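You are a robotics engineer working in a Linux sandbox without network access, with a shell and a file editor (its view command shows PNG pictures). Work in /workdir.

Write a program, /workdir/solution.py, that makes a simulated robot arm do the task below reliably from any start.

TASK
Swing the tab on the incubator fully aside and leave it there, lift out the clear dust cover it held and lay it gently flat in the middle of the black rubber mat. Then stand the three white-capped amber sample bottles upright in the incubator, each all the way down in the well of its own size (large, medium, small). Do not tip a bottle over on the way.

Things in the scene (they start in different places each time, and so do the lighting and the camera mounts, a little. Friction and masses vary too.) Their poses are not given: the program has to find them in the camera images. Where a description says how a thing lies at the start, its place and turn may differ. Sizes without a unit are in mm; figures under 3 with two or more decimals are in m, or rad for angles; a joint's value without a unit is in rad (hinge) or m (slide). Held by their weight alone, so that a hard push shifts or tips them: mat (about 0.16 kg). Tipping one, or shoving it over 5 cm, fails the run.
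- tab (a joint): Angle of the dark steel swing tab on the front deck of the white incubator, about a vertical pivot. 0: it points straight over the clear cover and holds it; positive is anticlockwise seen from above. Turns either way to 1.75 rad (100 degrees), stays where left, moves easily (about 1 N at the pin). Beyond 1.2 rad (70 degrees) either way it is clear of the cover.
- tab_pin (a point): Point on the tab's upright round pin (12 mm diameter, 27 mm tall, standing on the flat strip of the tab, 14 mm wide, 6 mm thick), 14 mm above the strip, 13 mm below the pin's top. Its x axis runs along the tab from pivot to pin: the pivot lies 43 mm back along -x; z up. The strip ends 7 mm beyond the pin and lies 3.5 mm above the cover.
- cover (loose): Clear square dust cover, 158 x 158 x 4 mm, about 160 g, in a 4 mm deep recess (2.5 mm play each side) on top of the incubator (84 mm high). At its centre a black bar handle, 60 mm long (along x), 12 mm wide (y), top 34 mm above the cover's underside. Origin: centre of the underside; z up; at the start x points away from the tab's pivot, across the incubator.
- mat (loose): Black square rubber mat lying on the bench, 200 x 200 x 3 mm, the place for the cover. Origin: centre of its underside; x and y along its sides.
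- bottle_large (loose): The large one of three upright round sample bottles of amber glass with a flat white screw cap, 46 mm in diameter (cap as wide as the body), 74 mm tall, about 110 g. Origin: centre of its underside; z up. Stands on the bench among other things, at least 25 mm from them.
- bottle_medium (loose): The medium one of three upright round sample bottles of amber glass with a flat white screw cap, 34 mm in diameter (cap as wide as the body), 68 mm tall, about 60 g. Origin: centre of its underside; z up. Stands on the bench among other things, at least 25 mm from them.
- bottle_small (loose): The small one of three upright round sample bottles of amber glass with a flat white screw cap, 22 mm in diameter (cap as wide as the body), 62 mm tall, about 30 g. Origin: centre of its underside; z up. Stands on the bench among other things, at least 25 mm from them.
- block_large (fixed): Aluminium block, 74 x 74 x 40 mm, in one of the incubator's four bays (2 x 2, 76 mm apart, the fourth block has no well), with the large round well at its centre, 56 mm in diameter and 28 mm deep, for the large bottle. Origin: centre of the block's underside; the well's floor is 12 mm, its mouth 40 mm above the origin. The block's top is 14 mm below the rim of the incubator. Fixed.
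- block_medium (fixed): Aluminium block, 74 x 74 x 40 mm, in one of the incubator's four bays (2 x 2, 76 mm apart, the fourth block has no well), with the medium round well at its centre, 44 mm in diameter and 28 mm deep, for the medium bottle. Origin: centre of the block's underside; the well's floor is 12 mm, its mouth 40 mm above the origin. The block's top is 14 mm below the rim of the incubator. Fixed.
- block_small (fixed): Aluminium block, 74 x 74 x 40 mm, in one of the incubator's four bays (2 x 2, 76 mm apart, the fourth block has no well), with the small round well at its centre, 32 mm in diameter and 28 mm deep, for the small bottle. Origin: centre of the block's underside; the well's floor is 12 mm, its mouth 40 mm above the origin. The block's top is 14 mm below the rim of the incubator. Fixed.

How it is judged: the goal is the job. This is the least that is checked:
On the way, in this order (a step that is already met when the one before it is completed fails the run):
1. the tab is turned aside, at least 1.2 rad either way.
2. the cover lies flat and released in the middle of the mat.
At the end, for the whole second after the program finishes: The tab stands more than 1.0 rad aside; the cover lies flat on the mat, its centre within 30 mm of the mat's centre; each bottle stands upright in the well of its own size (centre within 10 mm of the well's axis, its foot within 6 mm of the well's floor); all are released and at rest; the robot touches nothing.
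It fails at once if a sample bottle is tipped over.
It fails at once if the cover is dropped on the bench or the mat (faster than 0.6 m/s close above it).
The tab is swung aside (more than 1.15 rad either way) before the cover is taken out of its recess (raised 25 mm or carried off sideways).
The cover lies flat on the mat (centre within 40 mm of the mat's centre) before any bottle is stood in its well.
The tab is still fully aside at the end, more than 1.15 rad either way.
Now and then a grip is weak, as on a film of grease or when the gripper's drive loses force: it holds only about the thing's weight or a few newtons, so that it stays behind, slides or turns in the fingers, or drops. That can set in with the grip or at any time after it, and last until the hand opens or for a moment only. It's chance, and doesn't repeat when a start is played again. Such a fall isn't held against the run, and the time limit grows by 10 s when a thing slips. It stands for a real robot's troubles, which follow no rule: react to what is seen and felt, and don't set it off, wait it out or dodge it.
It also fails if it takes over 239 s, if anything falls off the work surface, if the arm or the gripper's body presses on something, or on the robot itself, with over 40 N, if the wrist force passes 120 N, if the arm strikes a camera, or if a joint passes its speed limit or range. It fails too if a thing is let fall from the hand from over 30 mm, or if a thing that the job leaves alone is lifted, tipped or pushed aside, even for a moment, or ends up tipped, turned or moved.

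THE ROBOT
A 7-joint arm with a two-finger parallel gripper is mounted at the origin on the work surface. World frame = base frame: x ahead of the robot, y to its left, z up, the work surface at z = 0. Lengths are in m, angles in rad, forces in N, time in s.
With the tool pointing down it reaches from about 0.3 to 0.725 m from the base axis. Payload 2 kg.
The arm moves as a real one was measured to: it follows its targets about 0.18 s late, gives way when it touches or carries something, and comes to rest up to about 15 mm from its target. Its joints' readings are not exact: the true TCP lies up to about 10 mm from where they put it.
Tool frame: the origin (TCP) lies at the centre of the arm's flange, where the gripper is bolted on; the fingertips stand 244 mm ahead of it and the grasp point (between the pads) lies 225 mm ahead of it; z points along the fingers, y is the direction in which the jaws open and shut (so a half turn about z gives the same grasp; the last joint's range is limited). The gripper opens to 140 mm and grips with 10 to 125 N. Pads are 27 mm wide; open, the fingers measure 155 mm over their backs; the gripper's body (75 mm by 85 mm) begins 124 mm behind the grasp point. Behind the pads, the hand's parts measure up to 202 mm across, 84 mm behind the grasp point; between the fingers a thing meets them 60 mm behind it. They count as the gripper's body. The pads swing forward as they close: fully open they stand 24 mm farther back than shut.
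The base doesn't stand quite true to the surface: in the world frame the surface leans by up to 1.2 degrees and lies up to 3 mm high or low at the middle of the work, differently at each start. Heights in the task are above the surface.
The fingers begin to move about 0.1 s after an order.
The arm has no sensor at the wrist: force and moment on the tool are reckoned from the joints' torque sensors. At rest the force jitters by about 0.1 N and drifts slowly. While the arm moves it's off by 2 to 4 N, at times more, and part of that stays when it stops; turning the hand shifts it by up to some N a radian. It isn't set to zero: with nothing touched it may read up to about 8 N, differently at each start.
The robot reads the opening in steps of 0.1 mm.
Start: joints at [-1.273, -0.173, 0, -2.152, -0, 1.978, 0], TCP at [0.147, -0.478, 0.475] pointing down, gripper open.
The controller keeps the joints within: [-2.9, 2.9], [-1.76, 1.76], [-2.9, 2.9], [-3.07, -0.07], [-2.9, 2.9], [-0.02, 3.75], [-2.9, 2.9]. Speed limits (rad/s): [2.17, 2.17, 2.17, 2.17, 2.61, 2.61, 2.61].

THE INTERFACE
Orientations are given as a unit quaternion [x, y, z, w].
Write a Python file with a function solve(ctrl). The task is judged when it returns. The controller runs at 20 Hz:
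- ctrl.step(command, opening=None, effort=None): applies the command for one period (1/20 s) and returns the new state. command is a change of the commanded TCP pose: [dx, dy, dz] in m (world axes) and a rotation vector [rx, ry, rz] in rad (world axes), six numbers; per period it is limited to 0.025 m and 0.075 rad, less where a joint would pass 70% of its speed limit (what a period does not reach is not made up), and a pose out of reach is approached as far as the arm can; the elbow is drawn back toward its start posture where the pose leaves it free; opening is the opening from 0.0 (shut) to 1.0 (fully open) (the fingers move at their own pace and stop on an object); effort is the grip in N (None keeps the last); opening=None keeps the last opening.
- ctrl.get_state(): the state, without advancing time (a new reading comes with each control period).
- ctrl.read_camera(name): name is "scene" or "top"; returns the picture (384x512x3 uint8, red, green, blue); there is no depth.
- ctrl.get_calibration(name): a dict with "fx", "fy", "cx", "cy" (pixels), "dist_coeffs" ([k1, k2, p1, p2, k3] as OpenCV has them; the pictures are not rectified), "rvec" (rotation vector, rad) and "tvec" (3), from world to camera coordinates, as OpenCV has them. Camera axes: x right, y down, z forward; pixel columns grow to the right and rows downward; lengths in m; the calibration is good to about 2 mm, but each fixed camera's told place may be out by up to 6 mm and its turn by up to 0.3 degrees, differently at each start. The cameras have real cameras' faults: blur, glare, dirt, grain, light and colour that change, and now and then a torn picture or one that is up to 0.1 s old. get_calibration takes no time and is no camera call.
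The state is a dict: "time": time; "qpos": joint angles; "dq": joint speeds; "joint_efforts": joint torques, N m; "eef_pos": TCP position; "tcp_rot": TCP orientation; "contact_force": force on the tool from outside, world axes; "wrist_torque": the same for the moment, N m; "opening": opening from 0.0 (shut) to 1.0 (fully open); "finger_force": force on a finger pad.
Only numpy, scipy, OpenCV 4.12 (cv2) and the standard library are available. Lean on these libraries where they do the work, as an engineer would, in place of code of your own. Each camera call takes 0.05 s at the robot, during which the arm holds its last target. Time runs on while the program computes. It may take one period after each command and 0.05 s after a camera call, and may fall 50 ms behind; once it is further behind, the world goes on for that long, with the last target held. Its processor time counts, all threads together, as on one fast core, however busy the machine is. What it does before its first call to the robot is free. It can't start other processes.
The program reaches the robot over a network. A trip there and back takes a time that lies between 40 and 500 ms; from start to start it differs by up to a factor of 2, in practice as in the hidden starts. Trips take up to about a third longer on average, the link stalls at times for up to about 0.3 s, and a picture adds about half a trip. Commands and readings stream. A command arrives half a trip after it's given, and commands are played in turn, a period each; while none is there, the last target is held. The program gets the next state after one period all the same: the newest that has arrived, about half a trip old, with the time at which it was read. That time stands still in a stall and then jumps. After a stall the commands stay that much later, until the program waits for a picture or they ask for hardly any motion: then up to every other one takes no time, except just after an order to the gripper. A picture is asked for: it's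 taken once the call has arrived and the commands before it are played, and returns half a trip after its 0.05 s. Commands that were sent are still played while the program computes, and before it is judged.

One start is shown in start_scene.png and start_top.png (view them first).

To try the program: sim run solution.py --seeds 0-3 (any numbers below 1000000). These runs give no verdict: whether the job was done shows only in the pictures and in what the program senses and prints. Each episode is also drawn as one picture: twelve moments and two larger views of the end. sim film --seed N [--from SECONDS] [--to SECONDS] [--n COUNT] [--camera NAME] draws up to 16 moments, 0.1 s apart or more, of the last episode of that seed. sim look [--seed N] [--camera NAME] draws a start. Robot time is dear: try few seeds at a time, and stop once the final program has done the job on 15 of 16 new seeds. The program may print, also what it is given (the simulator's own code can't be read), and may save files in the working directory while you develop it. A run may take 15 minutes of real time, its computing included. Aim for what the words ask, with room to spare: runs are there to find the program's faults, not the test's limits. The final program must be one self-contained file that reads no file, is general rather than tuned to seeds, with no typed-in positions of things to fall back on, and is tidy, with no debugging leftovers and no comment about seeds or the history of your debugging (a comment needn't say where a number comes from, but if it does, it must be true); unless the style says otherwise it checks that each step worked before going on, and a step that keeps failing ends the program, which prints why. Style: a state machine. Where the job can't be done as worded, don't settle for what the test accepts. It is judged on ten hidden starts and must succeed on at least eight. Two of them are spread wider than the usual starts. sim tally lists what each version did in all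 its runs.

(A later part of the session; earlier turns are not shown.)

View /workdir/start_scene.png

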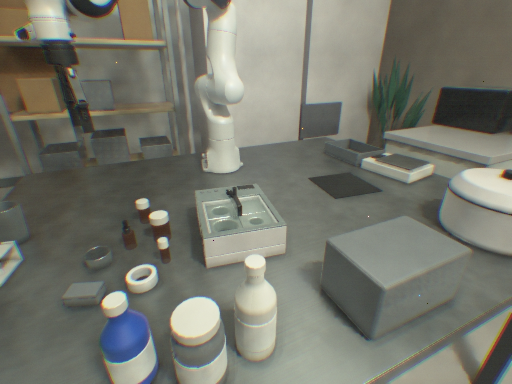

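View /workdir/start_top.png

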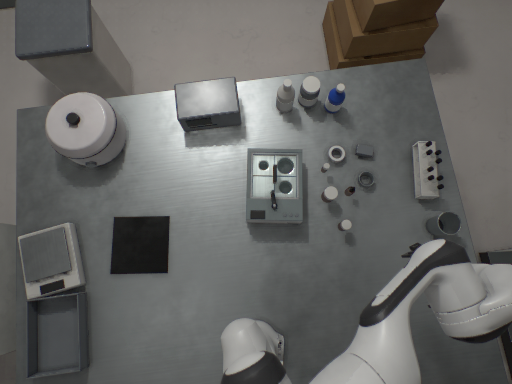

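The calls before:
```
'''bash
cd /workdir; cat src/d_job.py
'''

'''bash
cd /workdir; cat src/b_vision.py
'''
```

```text

# ---------------------------------------------------------------------------- the job

class Job:
    """Each state is a method that does one step, checks it, and returns the next state."""

    CLEAR_Z = 0.145         # whatever hangs lowest travels at this height
    GRIP_DEPTH = 0.025      # how far the pads reach down a bottle
    JAW_ROOM = 0.014        # how much wider than a bottle the jaws open
    TAB_ASIDE = 1.70
    TRIES = 4

    def __init__(self, ctrl):
        self.survey = Survey({name: ctrl.get_calibration(name) for name in ("top", "scene")})
        self.arm = Arm(ctrl, self.survey)
        self.park_at = self.arm.tip                 # the start is out of both cameras' way
        self.frames = 2
        self.backdrop = self.empty = None           # pictures: the scene without the hand, the wells unfilled
        self.white = self.bays = None
        self.tab = 0.0
        self.cover = self.cover_z = None            # where the cover lies: pose, underside
        self.stand_z = {}                           # bottle -> height of what it stands on
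        self.bottle = self.foot = self.hang = None  # what is in the hand, and how it hangs there
        self.seated, self.just_seated = set(), None
        self.done = set()                           # the steps that have been carried out

    def run(self):
        state, failures = self.look, Counter()
        while state is not None:
            try:
                state = state()
            except Failure as failure:
                step = state.__name__ + (f" ({self.bottle.name})" if "bottle" in state.__name__ else "")
                failures[step] += 1
                self.say(f"{step} failed: {failure}")
                if failures[step] >= self.TRIES:
                    self.give_up(step)
                    return
                state = self.look if state == self.look else self.recover
        self.say("done: the tab is aside, the cover is on the mat and the bottles are in their wells")

    def give_up(self, step):
        try:
            if self.backdrop is not None:
                self.free_hand()
        except Failure as failure:
            self.say(f"the hand could not be freed: {failure}")
        self.say(f"giving up: {step} failed {self.TRIES} times")

    def say(self, text):
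        print(f"[{self.arm.state['time']:5.1f} s] {text}")

    # ---- seeing

    def picture(self, camera, count):
        return develop(self.arm.read_camera(camera, count), camera, self.survey.calibrations[camera])

    def shot(self, camera, picture):
        return Shot(picture, self.survey.view(camera), self.white[camera])

    def sight(self, camera, points, shift, sigma):
        """Take in that points() are seen shifted by so many pixels from where they were expected."""
        def predict():
            return self.survey.view(camera).pixels(points())
        return self.survey.observe(predict, predict() + shift, sigma)

    def sight_fingers(self, search):
        """Tie the joints' readings to the scene camera, at the place where the hand now is."""
        picture, q, survey = self.picture("scene", 1), self.arm.state["qpos"], self.survey
        fit = fit_fingers(picture, self.backdrop, survey.view("scene"), *survey.hand(q), self.arm.gap, search)
        self.say(f"DBG fingers {fit.params} {fit.explained:.2f}")
        return fit.explained > 0.45 and self.sight("scene", lambda: survey.hand(q)[0], fit.params[:2], [0.3, 0.5])

    def locate_bottles(self, top, scene, wanted):
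        """Find the wanted bottles afresh, and return those that are seen standing."""
        survey, standing = self.survey, []
        found = find_bottles(self.shot("top", top), self.shot("scene", scene), wanted, survey["incubator"])
        for bottle, (score, foot) in found.items():
            self.say(f"DBG {bottle.name} {score:.2f} {foot}")
            if score < 0.4:
                continue
            standing.append(bottle)
            if bottle in self.stand_z and np.linalg.norm(survey[bottle.name] - foot[:2]) < 0.005:
                continue
            self.stand_z[bottle] = foot[2]
            survey.add(bottle.name, foot[:2], 0.01)
            for camera, picture, z in (("top", top, bottle.height), ("scene", scene, 0.045)):
                fit = fit_bottle(self.shot(camera, picture), bottle, self.foot_of(bottle), 2)
                self.sight(camera, lambda: self.foot_of(bottle) + [0, 0, z], fit.params[:2],
                           0.35 if fit.explained > 0.85 else 1.0)
        return standing

    # ---- places

    def on_incubator(self, *point):
        return placed(point, self.survey["incubator"])

    def well_floor(self, bottle):
        return self.on_incubator(*self.bays[bottle], FLOOR_Z)

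    def foot_of(self, bottle):
        return np.r_[self.survey[bottle.name], self.stand_z[bottle]]

    def pin_pose(self, angle, z=STRIP_Z + 0.009):
        return (self.on_incubator(PIVOT_X + TAB_LENGTH * np.cos(angle), TAB_LENGTH * np.sin(angle), z),
                pointing_down(self.survey["incubator"][2] + angle))

    def facing_camera(self, place):
        """Jaws along the scene camera's line of sight: what they leave uncentred is then in plain view."""
        line = self.survey.view("scene").place - place
        return pointing_down(np.arctan2(line[1], line[0]) + np.pi / 2)

    def roomiest_yaw(self, bottle):
        """The turn of the hand that keeps the open fingers clear of the bottle's tall neighbours."""
        incubator, foot = self.survey["incubator"], self.foot_of(bottle)
        fingers = np.vstack(finger_shapes(2 * bottle.radius + self.JAW_ROOM))

        def room(yaw):
            points = placed(fingers, (*foot[:2], yaw))[:, :2]
            gaps = [np.linalg.norm(points - self.survey[other.name], axis=1).min() - other.radius
                    for other in self.stand_z if other != bottle]
            if foot[2] == 0:
                gaps.append(outside(placed(box(DECK[:2], DECK[2:], [0]), incubator)[:, :2], points).min())
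            return min([0.015] + gaps) - 0.003 * abs(yaw)

        return max(np.arange(-1.5, 1.6, 0.25), key=room)

    # ---- moving

    def rise(self, height):
        here = self.survey.hand(self.arm.planned)[0]
        if here[2] < height - 0.002:
            self.arm.move([*here[:2], height], speed=0.08)

    def travel(self, tip, rotation, hang=0.0, gap=None):
        """Up, across and down. hang is how far a load reaches below the fingertips."""
        height = self.CLEAR_Z + hang
        self.rise(height)
        if gap is not None:
            self.arm.set_gap(gap)
        self.arm.move([*tip[:2], max(height, tip[2])], rotation, speed=0.18 if hang else 0.28)
        if tip[2] < height:
            self.arm.move(tip, rotation, speed=0.1)

    def lower_until_stopped(self, z):
        """Go down past height z, where contact is expected. Return the height that holds the hand up."""
        arm = self.arm
        x, y, _ = self.survey.hand(arm.planned)[0]
        unloaded = arm.force[2]
        for goal in z - np.arange(0.007, 0.025, 0.005):
            arm.move([x, y, goal], speed=0.025, stop=lambda: arm.force[2] > unloaded + 6)
            arm.rest()
            stopped = arm.tip[2]
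            if stopped > self.survey.hand(arm.planned)[0][2] + 0.0035:
                return stopped
        raise Failure("nothing is felt under the hand")

    def lift(self, width, effort, weight, hang, room):
        """Grip the thing between the fingers and raise it. If the grip goes weak on the way up,
        set the thing down again and take a fresh one."""
        arm = self.arm
        start = self.survey.hand(arm.planned)[0]
        for attempt in range(1, self.TRIES + 1):
            arm.grip(width, effort)
            self.hang, arm.load = hang, weight

            def weak():
                return arm.weakened and attempt < self.TRIES

            if not (arm.move(start + [0, 0, 0.008], speed=0.015, stop=weak)
                    or arm.move([*start[:2], self.CLEAR_Z + hang], speed=0.08, stop=weak)):
                return
            self.say("the grip has gone weak: setting down and gripping afresh")
            arm.rest()
            arm.move(start, speed=0.04)
            arm.rest()
            arm.release(width + room)
            arm.settle(start, self.survey.hand(arm.planned)[1], 0.002)

    def let_go(self, gap):
        """Stop pressing, then open the fingers."""
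        self.arm.move([*self.survey.hand(self.arm.planned)[0][:2], self.arm.tip[2] - 0.0015])
        self.arm.release(gap)
        self.foot = self.hang = None

    def free_hand(self):
        """Put back whatever is still held, and raise the hand."""
        arm = self.arm
        if arm.pressed:
            arm.move(arm.tip)
        arm.rest()
        if arm.held_gap is not None and self.hang is not None:
            if self.foot is None:
                tip, rotation = np.r_[self.cover[:2], self.cover_z + self.hang], pointing_down(self.cover[2])
            else:
                rotation = pointing_down(self.roomiest_yaw(self.bottle))
                tip = self.foot_of(self.bottle) - rotation @ self.foot
            if np.linalg.norm(arm.tip - tip) > 0.015:
                self.travel(tip + [0, 0, 0.03], rotation, self.hang)
                arm.settle(tip + [0, 0, 0.03], rotation, 0.002)
            self.lower_until_stopped(tip[2])
            self.let_go(arm.gap + self.JAW_ROOM)
        elif arm.opening == 0 and arm.gap > 0.005:
            arm.release(arm.gap + self.JAW_ROOM)
        self.foot = self.hang = None
        self.rise(self.CLEAR_Z)

    # ---- states

    def look(self):
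        """Find the mat, the incubator with its wells and tab, and the bottles."""
        survey = self.survey
        top, scene = self.picture("top", 3), self.picture("scene", 3)
        view = survey.view("top")
        survey.add("mat", find_mat(top, view), 0.02)
        self.sight("top", lambda: placed([0, 0, MAT_Z], survey["mat"]), 0, 0.5)
        pose, wells, self.tab = find_incubator(top, view), {}, 0.0
        for search in (1, 0):
            fit = fit_incubator(top, view, pose, wells, self.tab, search)
            survey.add("incubator", pose + [0, 0, fit.params[2]], [0.02, 0.02, 0.1])
            self.sight("top", lambda: placed(square(0.07, RIM_Z), survey["incubator"]), fit.params[:2], 0.3)
            pose, view, self.tab = survey["incubator"], survey.view("top"), self.tab + fit.params[3]
            self.bays, margin = find_wells(top, view, pose)
            wells = {bay: bottle.well for bottle, bay in self.bays.items()}
        if fit.explained < 0.5 or margin < 0.02:
            raise Failure("the incubator's wells can't be made out")
        side = fit_incubator(scene, survey.view("scene"), pose, wells, self.tab, 9)
        if side.explained < 0.35 or not self.sight("scene", lambda: self.on_incubator(0, 0, RIM_Z), side.params[:2], 0.3):
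            raise Failure("the cameras disagree about the incubator")
        self.white = {"top": fit.shades["ledge"][0], "scene": side.shades["ledge"][0]}
        self.backdrop = scene
        self.locate_bottles(top, scene, BOTTLES)
        self.say(f"DBG trip {self.arm.trip} inc {pose} tab {self.tab}")
        return self.measure_hand

    def measure_hand(self):
        """Show the shut fingertips to the scene camera, then feel the cover's height with them."""
        arm, survey = self.arm, self.survey
        down, view = pointing_down(survey["incubator"][2]), survey.view("scene")
        spots = [self.on_incubator(x, y, self.CLEAR_Z) for x in (-0.05, 0, 0.05) for y in (-0.08, -0.04, 0, 0.04)]
        around = box((-0.015, 0, 0.015), (-0.015, 0, 0.015), (-0.015, 0, 0.015))[None]
        spots.sort(key=lambda s: -np.percentile(view.sample(self.backdrop.grey, s + around), 10))
        for spot in spots[:3]:
            self.travel(spot, down, gap=0)
            arm.settle(spot, down, 0.004)
            if self.sight_fingers(8):
                break
        else:
            raise Failure("the fingers are not to be seen")
        self.travel(self.on_incubator(0, -0.042, RIM_Z + 0.02), down)
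        self.lower_until_stopped(RIM_Z)
        q, corners = arm.state["qpos"], square(1, 0) * [PAD_HALF, PAD_THICKNESS, 0]
        self.say(f"DBG touch {arm.tip[2] - RIM_Z:.4f}")
        if not survey.observe(lambda: survey.hand(q)[0][2] + (corners @ survey.hand(q)[1][2]).min(), RIM_Z, 0.0005):
            raise Failure("the cover is not felt at its height")
        self.cover, self.cover_z = survey["incubator"], LEDGE_Z
        self.done.add("measure")
        return self.swing_tab

    def swing_tab(self):
        """Take the pin lightly and lead it round its pivot."""
        arm, start = self.arm, self.tab
        end = -self.TAB_ASIDE if start < -0.6 else self.TAB_ASIDE
        above = self.pin_pose(start, PIN_Z + 0.01)
        self.travel(*above, gap=0.04)
        arm.settle(*above, 0.0025)
        arm.move(*self.pin_pose(start), speed=0.05)
        arm.rest()
        arm.grip(PIN_WIDTH, 10)
        arm.follow(lambda u: self.pin_pose(start + u * (end - start)), 1 + 1.2 * abs(end - start))
        arm.rest()
        pin = placed(arm.tip - self.on_incubator(PIVOT_X, 0, 0), (0, 0, -self.survey["incubator"][2]))
        self.tab = np.arctan2(pin[1], pin[0])
        self.say(f"DBG tab {self.tab:.2f} {pin}")
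        arm.release(0.035)
        if abs(self.tab) < 1.5:
            raise Failure("the tab stopped short")
        self.done.add("tab")
        self.say("the tab is aside")
        return self.inspect if "cover" in self.done else self.lift_cover

    def lift_cover(self):
        arm, down = self.arm, pointing_down(self.cover[2])
        above = np.r_[self.cover[:2], self.cover_z + HANDLE_HEIGHT + 0.012]
        self.travel(above, down, gap=0.045)
        arm.settle(above, down, 0.002)
        arm.move([*above[:2], self.cover_z + 0.011], down, speed=0.05)
        arm.rest()
        self.lift(HANDLE_WIDTH, 40, COVER_WEIGHT, arm.tip[2] - self.cover_z, 0.02)
        return self.lay_cover

    def lay_cover(self):
        arm, mat = self.arm, self.survey["mat"]
        above, down = np.r_[mat[:2], MAT_Z + self.hang + 0.035], pointing_down(mat[2])
        self.travel(above, down, self.hang)
        self.cover, self.cover_z = mat, MAT_Z
        arm.settle(above, down, 0.003)
        z = self.lower_until_stopped(MAT_Z + self.hang)
        self.say(f"DBG mat {z - MAT_Z - self.hang:.4f}")
        self.let_go(0.04)
        self.done.add("cover")
        return self.inspect if "probe" in self.done else self.probe_well

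    def probe_well(self):
        """Feel for the large well's wall on four sides: midway between them lies its axis."""
        arm, survey, bottle = self.arm, self.survey, BOTTLES[0]

        def centre(z=BLOCK_Z - 0.012):
            return self.on_incubator(*self.bays[bottle], z)

        down = self.facing_camera(centre())
        self.travel(centre(BLOCK_Z + 0.012), down, gap=0)
        arm.settle(centre(BLOCK_Z + 0.012), down, 0.003)
        arm.move(centre(), down, speed=0.04)
        for axis, along, across in ((down[:, 1], PAD_THICKNESS, PAD_HALF), (down[:, 0], PAD_HALF, PAD_THICKNESS)):
            play, touches = np.sqrt(bottle.well ** 2 - across ** 2) - along, []
            for side in (-1, 1):
                arm.move(centre() + side * (play + 0.008) * axis, down, speed=0.05)
                arm.rest()
                touches.append(arm.state["qpos"])
            span = (survey.hand(touches[1])[0] - survey.hand(touches[0])[0]) @ axis

            def off_centre():
                return (np.mean([survey.hand(q)[0] for q in touches], axis=0) - centre()) @ axis

            self.say(f"DBG probe span {(span - 2 * play) * 1e3:.1f} off {off_centre() * 1e3:.1f} z {(arm.tip - centre())[2] * 1e3:.1f}")
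            if abs(span - 2 * play) > 0.005 or not survey.observe(off_centre, 0, 0.0004, gate=6):
                raise Failure("the well's wall is not felt where it should be")
            arm.move(centre(), down, speed=0.05)
        self.done.add("probe")
        return self.inspect

    def inspect(self):
        """Get out of the way, see how things stand, and choose the next step."""
        self.travel(self.park_at, pointing_down(-0.6))
        self.arm.rest()
        top, scene = (self.shot(camera, self.picture(camera, self.frames)) for camera in ("top", "scene"))
        self.backdrop = scene.picture
        if "measure" not in self.done:
            return self.measure_hand
        if not self.tab_is_aside(top):
            return self.swing_tab
        if not self.cover_is_laid(top, scene):
            return self.lift_cover
        if "probe" not in self.done:
            return self.probe_well
        self.empty = self.empty or top.picture
        standing = self.bottles_left(top, scene)
        if not standing:
            return None
        # The far wells come first, so that no bottle hides the next one from the scene camera.
        self.bottle = max(standing, key=lambda b: np.linalg.norm(self.well_floor(b) - scene.view.place))
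        return self.pick_bottle

    def tab_is_aside(self, top):
        angles = np.arange(-1.75, 1.76, 0.05)
        darkness = tab_darkness(top, self.survey["incubator"], angles)
        self.say(f"DBG tab {darkness[np.abs(angles - self.tab) < 0.15].max():.2f} best {darkness.max():.2f} at {angles[darkness.argmax()]:.2f}")
        if darkness.max() > 0.12 + 1.5 * max(0, *darkness[np.abs(angles - self.tab) < 0.15]):
            self.tab = angles[darkness.argmax()]
        return abs(self.tab) > 1.4

    def cover_is_laid(self, top, scene):
        """Whether the cover lies in the middle of the mat. If not, find where it does lie."""
        incubator, mat = self.survey["incubator"], self.survey["mat"]
        if "cover seen" in self.done:
            return True
        contrast, pose = cover_on_mat(top, mat)
        if contrast < 0.12:
            contrast, pose = cover_on_mat(scene, mat)
        self.say(f"DBG cover {contrast:.2f} {(pose - mat) * 1e3}")
        if contrast > 0.12 and np.linalg.norm(pose[:2] - mat[:2]) < 0.02:
            self.done |= {"cover", "cover seen"}
            self.say("the cover lies in the middle of the mat")
            return True
        score, pose, z = find_cover(top, scene, incubator, self.tab, mat)
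        self.say(f"DBG cover at {score:.2f} {pose} {z}")
        if score < 0.45 and "cover" in self.done:
            self.say("the cover was felt to lie on the mat, though it is hard to see there")
            self.done.add("cover seen")
            return True
        if score > 0.25 and np.linalg.norm(np.r_[pose[:2], z] - self.on_incubator(0, 0, LEDGE_Z)) > 0.012:
            self.cover, self.cover_z = pose, z
        else:
            self.cover, self.cover_z = incubator, LEDGE_Z
        self.done.discard("cover")
        return False

    def bottles_left(self, top, scene):
        """The bottles that stand outside their wells, found afresh."""
        def in_well(bottle):
            return bottle_in_well(top, scene, self.empty, bottle, self.well_floor(bottle))

        if self.just_seated and in_well(self.just_seated):
            self.seated.add(self.just_seated)
        self.just_seated = None
        wanted = [bottle for bottle in BOTTLES if bottle not in self.seated]
        standing = self.locate_bottles(top.picture, scene.picture, wanted) if wanted else []
        if not standing:
            self.seated.update(filter(in_well, wanted))
            for bottle in set(wanted) - self.seated:
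                raise Failure(f"the {bottle.name} bottle is neither in its well nor seen standing")
        return standing

    def pick_bottle(self):
        arm, bottle = self.arm, self.bottle
        down = pointing_down(self.roomiest_yaw(bottle))
        above = self.foot_of(bottle) + [0, 0, bottle.height + 0.02]
        self.travel(above, down, gap=2 * bottle.radius + self.JAW_ROOM)
        arm.settle(above, down, 0.004)
        self.sight_fingers(4)
        above = self.foot_of(bottle) + [0, 0, bottle.height + 0.006]
        arm.move(above, down)
        arm.settle(above, down, 0.0012)
        grip = self.foot_of(bottle) + [0, 0, bottle.height - self.GRIP_DEPTH - pad_setback(2 * bottle.radius)]
        unloaded = arm.force[2]
        arm.move(grip, down, speed=0.04, stop=lambda: arm.force[2] > unloaded + 6)
        arm.rest()
        if arm.tip[2] > grip[2] + 0.005:
            raise Failure("the fingers came down on something")
        tip, rotation = self.survey.hand(arm.state["qpos"])
        self.foot = (self.foot_of(bottle) - tip) @ rotation * [1, 0, 1]
        self.lift(2 * bottle.radius, 30, bottle.weight, self.foot[2], self.JAW_ROOM)
        return self.seat_bottle

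    def sight_held_bottle(self):
        """Measure how the bottle sits between the pads. Return its lean about the jaws' axis."""
        picture, q, survey = self.picture("scene", 1), self.arm.state["qpos"], self.survey
        fit = fit_held_bottle(picture, self.backdrop, survey.view("scene"), *survey.hand(q),
                              self.bottle, self.foot, self.arm.weakened)
        sideways, slid, lean = fit.params[2:]
        self.say(f"DBG held {fit.params * [1, 1, 1e3, 1e3, 1]} {fit.explained:.2f}")
        if fit.explained < 0.45:
            return 0.0
        self.foot = self.foot + [sideways, 0, slid * (slid > 0.004)]
        self.hang = self.foot[2]
        return lean * (abs(lean) > 0.12)

    def seat_bottle(self):
        arm, bottle = self.arm, self.bottle
        rotation = self.facing_camera(self.well_floor(bottle))

        def tip_for(foot_z, aside=0.0):
            return self.on_incubator(*self.bays[bottle], foot_z) - rotation @ (self.foot + aside)

        self.travel(tip_for(RIM_Z + 0.016), rotation, self.hang)
        arm.settle(tip_for(RIM_Z + 0.016), rotation, 0.003)
        rotation = rotation @ turn([0, -self.sight_held_bottle(), 0])
        for aside in 0.004 * np.array([(0, 0, 0), (1, 0, 0), (-1, 0, 0), (0, 1, 0), (0, -1, 0)]):
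            arm.move(tip_for(BLOCK_Z + 0.008, aside), rotation, speed=0.04)
            arm.settle(tip_for(BLOCK_Z + 0.008, aside), rotation, 0.0012)
            arm.move(tip_for(BLOCK_Z - 0.011, aside), rotation, speed=0.03)
            arm.rest()
            self.say(f"DBG mouth {(arm.tip - tip_for(BLOCK_Z - 0.011, aside)) * 1e3}")
            if arm.tip[2] < tip_for(BLOCK_Z - 0.007)[2]:
                break
        else:
            raise Failure("the bottle does not enter its well")
        z = self.lower_until_stopped(tip_for(FLOOR_Z)[2])
        self.say(f"DBG seat {(z - tip_for(FLOOR_Z)[2]) * 1e3:.1f}")
        if z > tip_for(FLOOR_Z + 0.012)[2]:
            raise Failure("the bottle stops above the well's floor")
        self.let_go(2 * bottle.radius + self.JAW_ROOM)
        del self.stand_z[bottle]
        self.just_seated = bottle
        self.say(f"the {bottle.name} bottle stands on its well's floor")
        return self.inspect

    def recover(self):
        self.free_hand()
        self.frames = 3
        return self.inspect


def solve(ctrl):
    Job(ctrl).run()
```

```text

# ---------------------------------------------------------------------------- vision

Picture = namedtuple("Picture", "grey amber")
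Shot = namedtuple("Shot", "picture view white")     # white: the brightness of the incubator's ledge
Fit = namedtuple("Fit", "params shades explained")
COLOUR_FRINGE = {"top": 0.0008, "scene": 0.0077}    # red is magnified and blue shrunk by this
BLUR = 0.75                                         # pixels


def develop(frames, camera, calibration):
    """Merge frames, undo the lens's faults, and split into brightness and amber tint."""
    merged = np.median(np.array(frames, np.float32), axis=0)
    size = merged.shape[1::-1]
    lens = np.array([[calibration["fx"], 0, calibration["cx"]],
                     [0, calibration["fy"], calibration["cy"]], [0, 0, 1]])
    channels = []
    for i, sign in enumerate((1, 0, -1)):
        zoom = 1 + sign * COLOUR_FRINGE[camera]
        maps = cv2.initUndistortRectifyMap(lens * [zoom, zoom, 1], np.asarray(calibration["dist_coeffs"], float),
                                           None, lens, size, cv2.CV_32FC1)
        channels.append(cv2.remap(merged[..., i], *maps, cv2.INTER_LINEAR, borderMode=cv2.BORDER_REPLICATE))
    red, green, blue = (np.log(cv2.GaussianBlur(c, (0, 0), 0.6) + 15) for c in channels)
    tint = red - (green + blue) / 2
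    coarse = np.clip(tint * 250 + 128, 0, 255).astype(np.uint8)
    usual = cv2.GaussianBlur(cv2.medianBlur(coarse, 61).astype(np.float32), (0, 0), 3)
    return Picture(sum(channels) / 3, tint - (usual - 128) / 250)


def floor_grid(xs, ys, step, z):
    x, y = np.meshgrid(np.arange(*xs, step), np.arange(*ys, step), indexing="ij")
    return np.dstack([x, y, np.full_like(x, z)])


def outside(outline, pixels):
    """How far the pixels lie outside the convex hull of the outline's points."""
    hull = outline[cv2.convexHull(outline.astype(np.float32), returnPoints=False)[:, 0]]
    edges = np.roll(hull, -1, axis=0) - hull
    normals = np.array([edges[:, 1], -edges[:, 0]]).T / (np.hypot(*edges.T)[:, None] + 1e-12)
    return (normals @ pixels.T - (normals * hull).sum(1)[:, None]).max(0)


def pixels_near(outline, margin, shape):
    low = np.clip(outline.min(0) - abs(margin), 0, shape[::-1]).astype(int)
    high = np.clip(outline.max(0) + abs(margin) + 1, 0, shape[::-1]).astype(int)
    pixels = np.mgrid[low[0]:high[0], low[1]:high[1]].reshape(2, -1).T
    return pixels[outside(outline, pixels) < margin]


def draw(layers, pixels):
    """Each shade's share of each pixel. Layers run from back to front: (shade, outline, clips...)."""
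    shares, free = {}, np.ones(len(pixels))
    for shade, *outlines in reversed(layers):
        cover = np.prod([expit(-1.7 * outside(o, pixels) / BLUR) for o in outlines], axis=0)
        shares[shade] = shares.get(shade, 0) + free * cover
        free = free * (1 - cover)
    return shares, free


def fit_model(images, pixels, model, start, prior, search=0, backdrop=None):
    """Fit model(params) -> layers to the images. The shades are free, the first two params shift
    the drawing in the picture, and prior is how far each param may be expected to stray."""
    if len(pixels) < 20:
        return Fit(np.array(start, float), defaultdict(lambda: np.zeros(len(images))), 0.0)
    start, prior, stack = np.array(start, float), np.array(prior, float), np.dstack(images)
    backdrop = backdrop and np.dstack(backdrop)

    def values(image, at):
        return image[np.clip(at[..., 1], 0, image.shape[0] - 1), np.clip(at[..., 0], 0, image.shape[1] - 1)]

    def design(params, at):
        shares, free = draw(model(params[2:]), at - params[:2])
        columns = list(shares.values()) + [free, *(free * (at - at.mean(0)).T / 30)]
        if backdrop is not None:
            behind = values(backdrop, at).T / 100
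            columns += [*(free * behind), columns[-1] * behind[0]]
            if "glass" in shares:
                columns += [*((shares["glass"] + shares["foot"]) * behind)]
        return list(shares), np.array(columns).T

    def solve_shades(basis, data, weights):
        weighted = basis * weights[:, None] ** 2
        return np.linalg.solve(weighted.T @ basis + 1e-4 * np.eye(basis.shape[1]), weighted.T @ data)

    def misfit(params, at, weights):
        basis, data = design(params, at)[1], values(stack, at)
        return data - basis @ solve_shades(basis, data, weights)

    def spread(at):
        data = values(stack, at)
        if backdrop is None:
            return data - data.mean(0)
        basis = np.c_[np.ones(len(at)), values(backdrop, at) / 100]
        return data - basis @ solve_shades(basis, data, np.ones(len(at)))

    params, weights = start.copy(), np.ones(len(pixels))
    if search:
        shifts = np.mgrid[-search:search + 1, -search:search + 1].reshape(2, -1).T
        basis, left = design(start, pixels)[1], []
        for shift in shifts:
            if backdrop is not None:
                rest = misfit(start + np.r_[shift, np.zeros(len(start) - 2)], pixels + shift, weights)
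            else:
                data = values(stack, pixels + shift)
                rest = data - basis @ solve_shades(basis, data, weights)
            left.append((np.square(rest).sum() + len(rest)) / (np.square(spread(pixels + shift)).sum() + 1))
        best = shifts[np.argmin(left)]
        params[:2] += best
        pixels = pixels + best
    for _ in range(3):
        error = np.linalg.norm(misfit(params, pixels, weights), axis=1)
        scale = 2 * np.median(error) + 0.2 * np.sqrt(np.mean(error ** 2)) + 2
        weights = 1 / np.sqrt(1 + (error / (2 * scale)) ** 2)
        params = least_squares(
            lambda p: np.r_[(misfit(p, pixels, weights) * weights[:, None]).ravel() / scale, (p - start) / prior],
            params, x_scale=prior, max_nfev=4, xtol=1e-3, ftol=1e-3).x
    names, basis = design(params, pixels)
    shades = solve_shades(basis, values(stack, pixels), weights)
    explained = 1 - np.square(misfit(params, pixels, weights)).sum() / (np.square(spread(pixels)).sum() + 1)
    return Fit(params, dict(zip(names, shades)), explained)


def in_view(view, layers, pose=(0, 0, 0)):
    return [(shade, *(view.pixels(placed(s, pose)) for s in shapes)) for shade, *shapes in layers]


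def tab_layers(angle):
    pose = (PIVOT_X, 0, angle)
    return [("tab", placed(cylinder(0.010, RIM_Z, STRIP_Z, sides=10), pose)),
            ("tab", placed(box((0, TAB_LENGTH + 0.007), (-0.007, 0.007), (STRIP_Z - 0.006, STRIP_Z)), pose)),
            ("screw", placed(cylinder(0.005, STRIP_Z + 0.002, sides=8), pose)),
            ("pin", placed(cylinder(PIN_WIDTH / 2, STRIP_Z, PIN_Z, at=(TAB_LENGTH, 0), sides=8), pose))]


def handle_shape(base_z):
    return box((-0.03, 0.03), (-HANDLE_WIDTH / 2, HANDLE_WIDTH / 2), (base_z + 0.004, base_z + HANDLE_HEIGHT))


def incubator_layers(wells, tab, cover):
    """wells: bay -> radius; cover: the cover's pose in the incubator's frame."""
    mouth = square(OPENING, LEDGE_Z)
    layers = [("end", box(DECK[1:2], DECK[2:], (0, RIM_Z))),
              ("side", box(DECK[:2], DECK[2:3], (0, RIM_Z))),
              ("deck", box(DECK[:2], DECK[2:], [RIM_Z])),
              ("display", box(DISPLAY[:2], DISPLAY[2:], [RIM_Z + 0.0005])),
              ("ledge", square(RECESS, RIM_Z)),
              ("gaps", mouth, square(RECESS, RIM_Z))]
    for bay in BAYS:
        layers.append((("block", bay), square(0.037, BLOCK_Z) + [*bay, 0], mouth))
        if bay in wells:
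            layers.append((("well", bay), cylinder(wells[bay], BLOCK_Z, at=bay), mouth))
    return layers + tab_layers(tab) + [("handle", placed(handle_shape(LEDGE_Z), cover))]


def bottle_layers(bottle, radius=None):
    radius, neck = radius or bottle.radius, bottle.height - CAP_HEIGHT
    return [("glass", cylinder(radius, 0, neck)), ("foot", cylinder(radius, 0)),
            ("cap side", cylinder(radius, neck, bottle.height)), ("cap", cylinder(radius, bottle.height))]


def local_contrast(grey):
    level = np.log(grey + 20)
    return np.tanh((level - cv2.GaussianBlur(level, (0, 0), 4)) / 0.2)


def match_turned(image, view, template, corner, step, z, yaws):
    """Best (score, x, y, yaw) on the bench of a template whose first cell lies at corner."""
    grid, found = floor_grid((-0.45, 0.45), (-0.7, 0.7), step, z), []
    for yaw in yaws:
        pose = (*Survey.MIDDLE[:2], yaw)
        scores = cv2.matchTemplate(view.sample(image, placed(grid, pose)), template, cv2.TM_CCOEFF_NORMED)
        _, score, _, (j, i) = cv2.minMaxLoc(scores)
        found.append((score, *placed(grid[i, j] - [*corner, 0], pose)[:2], yaw))
    return max(found)


def find_mat(picture, view):
    step = 0.004
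    grid = floor_grid((-0.112, 0.113), (-0.112, 0.113), step, 0)
    template = local_contrast(np.where(np.abs(grid).max(2) > MAT_HALF, 120, 30).astype(np.float32))
    score, *pose = match_turned(local_contrast(picture.grey), view, template, grid[0, 0, :2], step, MAT_Z,
                                np.arange(-0.78, 0.79, 0.06))
    if score < 0.55:
        raise Failure("the mat is not to be seen")
    return np.array(pose)


def find_incubator(picture, view):
    """Rough pose of the shut incubator."""
    step = 0.003
    grid = floor_grid(DECK[:2], DECK[2:], step, 0)
    layers = incubator_layers(dict.fromkeys(BAYS, 0.018), 0, (0, 0, 0))
    shares, _ = draw([(shade, *(s[:, :2] / step for s in shapes)) for shade, *shapes in layers[2:]],
                     grid[..., :2].reshape(-1, 2) / step)
    tones = {"display": -1, "tab": -1, "pin": -1, "handle": -1, "ledge": 0.4, "block": 0.3, "well": -0.1}
    template = sum(share * tones.get(shade[0] if isinstance(shade, tuple) else shade, 0)
                   for shade, share in shares.items()).reshape(grid.shape[:2]).astype(np.float32)
    template -= cv2.GaussianBlur(template, (0, 0), 5)
    score, *pose = match_turned(local_contrast(picture.grey), view, template, grid[0, 0, :2], step, RIM_Z,
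                                np.arange(-0.9, 0.91, 0.05))
    if score < 0.3:
        raise Failure("the incubator is not to be seen")
    return np.array(pose)


def find_wells(picture, view, pose):
    """Which bay belongs to which bottle: the choice whose rims show the clearest steps to dark."""
    level = np.log(picture.grey + 20)

    def step_to_dark(bay, radius):
        inner, outer = view.sample(level, placed(
            [cylinder(radius + d, BLOCK_Z, at=bay, sides=36) for d in (-0.003, 0.003)], pose))
        return np.clip(outer - inner, -0.1, 0.15).mean()

    steps = {(bay, b): step_to_dark(bay, b.well) for bay in BAYS for b in BOTTLES}
    ranked = sorted(((sum(steps[pair] for pair in zip(bays, BOTTLES)), bays)
                     for bays in itertools.permutations(BAYS, 3)), reverse=True)
    return dict(zip(BOTTLES, ranked[0][1])), ranked[0][0] - ranked[1][0]


def fit_incubator(picture, view, pose, wells, tab, search):
    """Params: shift; then changes of the yaw and the tab's angle, and the cover's x and y."""
    def model(p):
        return in_view(view, incubator_layers(wells, tab + p[1], (p[2], p[3], 0)),
                       np.add(pose, [0, 0, p[0]]))

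    oblique = view.place[2] < 0.8
    outline = view.pixels(placed(box(DECK[:2], DECK[2:], (RIM_Z - 0.02 * oblique, RIM_Z)), pose))
    prior = [5, 5, 0.001 if oblique else 0.05, 0.3, 0.002, 0.002]
    return fit_model([picture.grey], pixels_near(outline, -1.5, picture.grey.shape), model, np.zeros(6), prior, search)


def tab_darkness(shot, pose, angles):
    """How much darker than its surroundings the place of the tab's strip is, at each angle."""
    def level(sideways):
        strip = box(np.linspace(0.014, 0.036, 6), sideways, [STRIP_Z])
        return shot.view.sample(np.log(shot.picture.grey + 20),
                                placed([placed(strip, (PIVOT_X, 0, a)) for a in angles], pose)).mean(1)

    return np.minimum(level([-0.012]), level([0.012])) - level([-0.003, 0, 0.003])


def cover_on_mat(shot, mat):
    """(contrast, pose) of the best match for the cover's outline, which is paler than the mat."""
    level, shifts = np.log(shot.picture.grey + 20), floor_grid((-0.03, 0.031), (-0.03, 0.031), 0.003, 0).reshape(-1, 1, 3)
    best = (-np.inf,)
    for yaw in mat[2] + np.arange(-0.3, 0.31, 0.05):
        def along_edges(distance):
            edge = box([distance], np.linspace(-0.06, 0.06, 9), [MAT_Z + 0.004])
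            ring = np.vstack([placed(edge, (*mat[:2], yaw + k * np.pi / 2)) for k in range(4)])
            return shot.view.sample(level, ring + shifts)

        steps = np.clip(along_edges(COVER_HALF - 0.005) - along_edges(COVER_HALF + 0.005), -0.05, 0.3).mean(1)
        best = max(best, (steps.max(), np.r_[mat[:2] + shifts[steps.argmax(), 0, :2], yaw]), key=lambda b: b[0])
    return best


def find_cover(top, scene, incubator, tab, mat):
    """(score, pose, height of the underside) of the cover, anywhere from the incubator to the mat.
    From above its handle is a dark bar; the side view tells how high up that line of sight it is."""
    route = np.vstack([placed(square(0.12, 0), incubator), placed(square(0.16, 0), mat)])[:, :2]
    grid = floor_grid(*np.array([route.min(0), route.max(0)]).T, 0.003, RIM_Z)
    places = grid[..., :2].reshape(-1, 2)
    tab_shape = placed(np.vstack([shape for _, shape in tab_layers(tab)]), incubator)[:, :2]
    possible = ((outside(route, places) < 0) & (outside(tab_shape, places) > 0.012)).reshape(grid.shape[:2])
    level = top.view.sample(np.log(top.picture.grey + 20), grid)
    yaws, bars = np.arange(-np.pi / 2, np.pi / 2, 0.1), []
    for yaw in yaws:
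        def mean_over(xs, ys):
            kernel = np.zeros((33, 33), np.float32)
            np.add.at(kernel, tuple((placed(box(xs, ys, [0]), (0, 0, yaw))[:, :2] / 0.003 + 16.5).astype(int).T), 1)
            return cv2.filter2D(level, -1, kernel / kernel.sum())

        along, across = np.linspace(-0.026, 0.026, 18), (-0.003, 0, 0.003)
        bar = mean_over(along, across)
        flanks = np.minimum(mean_over(along, (0.015, 0.018)), mean_over(along, (-0.015, -0.018)))
        bars.append((0.7 * flanks + 0.3 * mean_over((-0.042, -0.039, 0.039, 0.042), across) - bar) * possible)
    best_yaw, bars, found = yaws[np.argmax(bars, axis=0)], np.max(bars, axis=0), []
    side_level, deck = np.log(scene.picture.grey + 20), placed(box(DECK[:2], DECK[2:], [0]), incubator)[:, :2]
    for _ in range(12):
        peak = np.unravel_index(bars.argmax(), bars.shape)
        ray = grid[peak] - top.view.place
        for z in np.arange(0, RIM_Z + 0.012, 0.003):
            pose = np.r_[(grid[peak] + ray * (z + 0.019 - RIM_Z) / ray[2])[:2], best_yaw[peak]]
            if (outside(deck, pose[None, :2])[0] < 0.01) != (z > 0.06):
                continue
            outline = scene.view.pixels(placed(handle_shape(z), pose))
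            pixels = pixels_near(outline, 3, side_level.shape)
            values, inside = side_level[pixels[:, 1], pixels[:, 0]], outside(outline, pixels) < 0
            if inside.any() and not inside.all():
                contrast = np.percentile(values[~inside], 35) - np.percentile(values[inside], 65)
                found.append((0.6 * min(contrast, bars[peak]) + 0.5 * (contrast + min(bars[peak], 0.3)), pose, z))
        bars[np.linalg.norm(grid - grid[peak], axis=2) < 0.02] = -1
    return max(found, key=lambda f: f[0], default=(0, None, None))


def finger_shapes(gap, length=0.065, bleed=0.0):
    """The two pads and the ribs on their backs; origin at the shut fingertips, z along the fingers.
    Light bleeds over their black edges, so that they look thinner by about a millimetre all round."""
    end = -pad_setback(gap)
    pads = [box((-PAD_HALF, PAD_HALF), side * (gap / 2 + np.array([0, PAD_THICKNESS])), (end - length, end))
            for side in (-1, 1)]
    ribs = [box((-0.007, 0.007), side * (gap / 2 + np.array([0, 0.013])), (end - 0.065, end - 0.035))
            for side in (-1, 1)]
    return [shape - bleed * np.sign(shape - shape.mean(0)) for shape in pads + ribs]


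def fit_fingers(picture, backdrop, view, tip, rotation, gap, search):
    """Params: shift, then the bleed. The backdrop is an earlier picture without the hand there."""
    def model(p):
        return [("finger", view.pixels(tip + s @ rotation.T)) for s in finger_shapes(gap, bleed=p[0])]

    ends = view.pixels(tip + np.vstack(finger_shapes(gap, 0.025)[:2]) @ rotation.T)
    return fit_model([picture.grey], pixels_near(ends, 4, picture.grey.shape), model,
                     [0, 0, 0.001], [5, 5, 0.0003], search, [backdrop.grey])


def fit_held_bottle(picture, backdrop, view, tip, rotation, bottle, foot, may_have_slid):
    """Params: the fingers' shift; then how far the foot has moved along the tool's x and z, and the
    lean about the jaws' axis. foot is where the foot is thought to be, in the fingers' frame."""
    def outline(shape):
        return view.pixels(tip + shape @ rotation.T)

    def model(p):
        hang = turn([0, p[2], 0]) @ np.diag([1, -1, -1])
        glass = [(shade, outline(s @ hang.T + foot + [p[0], 0, p[1]])) for shade, s in parts]
        return fingers[:2] + glass + fingers[2:]

    parts = bottle_layers(bottle, bottle.radius - 0.001)
    shapes = finger_shapes(2 * bottle.radius, bleed=0.001)
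    shapes.sort(key=lambda s: -np.linalg.norm(tip + rotation @ s.mean(0) - view.place))
    fingers = [("finger", outline(s)) for s in shapes]
    around = outline(cylinder(bottle.radius + 0.006, -0.026, bottle.height - 0.01) * [1, 1, -1] + foot)
    pixels = pixels_near(around, 3, picture.grey.shape)
    starts, prior = [(0, 0, 0)], [1, 0.3, 0.003, 0.002, 0.005]
    if may_have_slid:
        starts, prior = starts + [(0, 0.01, 0), (0, 0.02, 0)], [1, 0.3, 0.004, 0.005, 0.06]
    fits = [fit_model([picture.grey, picture.amber * 100], pixels, model, [0, 0, *start], prior, 0,
                      [backdrop.grey, backdrop.amber * 100]) for start in starts]
    return max(fits, key=lambda fit: fit.explained + 0.02 * (fit is fits[0]))


def bottle_in_well(top, scene, empty, bottle, floor):
    """Whether the well with this floor shows its bottle, all the way down. From above, the cap is
    paler than the place was in the empty picture. From the side there is amber just over the block
    and none at the cap's height. Glare can spoil either view."""
    def brightening(radii, z):
        points = floor + np.array([cylinder(radius, z) for radius in radii])
        return np.log((top.view.sample(top.picture.grey, points) + 20) / (top.view.sample(empty.grey, points) + 20))

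    def amber(*zs):
        line = (scene.view.place - floor) * [1, 1, 0]
        front = box([0.8 * bottle.radius], np.array([-0.4, 0, 0.4]) * bottle.radius, zs)
        return np.median(scene.view.sample(scene.picture.amber, floor + placed(front, (0, 0, np.arctan2(*line[1::-1])))[None]))

    cap = np.percentile(brightening(np.array([0.3, 0.5, 0.7]) * bottle.radius, bottle.height), 80)
    cap -= np.median(brightening([0.06, 0.08], RIM_Z - FLOOR_Z))
    neck = bottle.height - CAP_HEIGHT
    glass, at_cap = amber(neck - 0.004, neck - 0.008), amber(neck + 0.007, neck + 0.011, neck + 0.015)
    print(f"DBG well {bottle.name} cap {cap:.2f} glass {glass:.2f} at cap {at_cap:.2f}")
    return (cap > 0.12 or glass > 0.1) and at_cap < max(0.08, 0.6 * glass)


def bottle_scores(top, scene, bottle, grid):
    """For each place of the grid: how much it looks like this bottle standing there."""
    step, r, h = grid[1, 0, 0] - grid[0, 0, 0], bottle.radius, bottle.height

    # From above: a plain disc with an edge all round, be it lighter or darker than the bench.
    level = top.view.sample(np.log(top.picture.grey + 20), grid + [0, 0, h])
    slope = cv2.Sobel(level, cv2.CV_32F, 0, 1) / 8 + 1j * cv2.Sobel(level, cv2.CV_32F, 1, 0) / 8
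    edges = slope ** 2 / (np.abs(slope) ** 2 + 0.03 ** 2)
    n = int(r / step) + 4
    offset = np.add.outer(np.arange(-n, n + 1), 1j * np.arange(-n, n + 1)) * step
    ring = np.exp(-((np.abs(offset) - r) / 0.002) ** 2)
    ring = ring / ring.sum() * np.exp(2j * np.angle(offset))
    core = 1.0 * (np.abs(offset) < r - 0.005)
    rim = cv2.filter2D(edges.real.copy(), -1, ring.real.copy()) + cv2.filter2D(edges.imag.copy(), -1, ring.imag.copy())
    rough = cv2.filter2D(np.abs(edges), -1, core / core.sum())

    # From the side: amber of the right width under a cap that is lighter and not amber.
    toward = (scene.view.place - grid) * [1, 1, 0]
    toward /= np.linalg.norm(toward, axis=2, keepdims=True)
    across = np.cross([0, 0, 1], toward)

    def mean_at(image, sideways, heights, front):
        return np.mean([scene.view.sample(image, grid + front * toward + s * across + [0, 0, z])
                        for s in sideways for z in heights], axis=0)

    amber = cv2.GaussianBlur(scene.picture.amber, (0, 0), 0.7)
    amber = np.clip(amber / np.maximum(0.7 * cv2.dilate(amber, np.ones((15, 15))), 0.1), 0, 1)
    light = np.log(scene.picture.grey + 20)
    body = (-0.65 * r, 0, 0.65 * r), np.linspace(0.01, h - CAP_HEIGHT - 0.006, 4), 0.75 * r
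    cap = (-0.6 * r, 0, 0.6 * r), (h - 0.009, h - 0.002, h + 0.004), 0.75 * r
    beside = mean_at(amber, (-r - 0.005, r + 0.005), (0.015, 0.03), 0)
    glass = mean_at(amber, *body) - 0.7 * beside - mean_at(amber, *cap)
    pale = np.clip(mean_at(light, *cap) - mean_at(light, *body), -0.5, 0.2)

    # In both: nothing of the cap is much darker than the incubator's white ledge.
    darkest = (cv2.erode(level, core.astype(np.uint8)),
               np.min([mean_at(light, [0], [h - d], 0) for d in (0, 0.004, 0.008)], axis=0))
    dark = sum(np.clip(d - np.log(shot.white + 20) + 0.3, -0.6, 0) for d, shot in zip(darkest, (top, scene)))
    return 1.5 * (rim - 0.7 * rough + dark) + glass + pale


def fit_bottle(shot, bottle, foot, search):
    """Params: shift, then the radius."""
    grey, amber = shot.picture
    outline = shot.view.pixels(foot + cylinder(bottle.radius, 0, bottle.height))
    return fit_model([grey, amber * 100], pixels_near(outline, 2.5, grey.shape),
                     lambda p: [(shade, shot.view.pixels(foot + s)) for shade, s in bottle_layers(bottle, p[0])],
                     [0, 0, bottle.radius], [2, 2, 0.002], search)


def bottle_doubt(top, scene, bottle, foot):
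    """What a closer look holds against this bottle standing there."""
    above, side = fit_bottle(top, bottle, foot, 1), fit_bottle(scene, bottle, foot, 3)
    faults = [3 * (0.85 - above.explained),
              3 * (0.88 - above.shades["cap"][0] / top.white),
              150 * (above.params[2] - bottle.radius - 0.002),
              150 * (abs(side.params[2] - bottle.radius + 0.001) - 0.0015),
              0.15 * (abs(side.params[0]) - 2)]
    return np.clip(faults, 0, 0.5).sum()


def find_bottles(top, scene, wanted, incubator):
    """(score, rough foot) of each wanted bottle: the best set in which none overlap."""
    grid = floor_grid((0.15, 0.76), (-0.62, 0.4), 0.002, 0)
    x, y, _ = np.moveaxis(placed(grid - [*incubator[:2], 0], (0, 0, -incubator[2])), 2, 0)
    grid[..., 2] = np.select([np.maximum(abs(x), abs(y)) < OPENING, (abs(y) < DECK[3]) & (DECK[0] < x) & (x < DECK[1])],
                             [BLOCK_Z, RIM_Z], 0)
    options = []
    for bottle in wanted:
        scores, peaks = bottle_scores(top, scene, bottle, grid) - 0.3 * (grid[..., 2] > 0), []
        while len(peaks) < 6 and (len(peaks) < len(wanted) or scores.max() > max(peaks, key=lambda p: p[0])[0] - 0.5):
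            best = np.unravel_index(scores.argmax(), scores.shape)
            peaks.append((scores[best] - bottle_doubt(top, scene, bottle, grid[best]), grid[best]))
            scores[np.linalg.norm(grid[..., :2] - grid[best][:2], axis=2) < 0.025] = -9
        options.append(peaks)

    def worth(chosen):
        overlaps = sum(np.linalg.norm(a[1] - b[1]) < 0.03 for a, b in itertools.combinations(chosen, 2))
        return sum(score for score, _ in chosen) - 9 * overlaps

    return dict(zip(wanted, max(itertools.product(*options), key=worth)))
```

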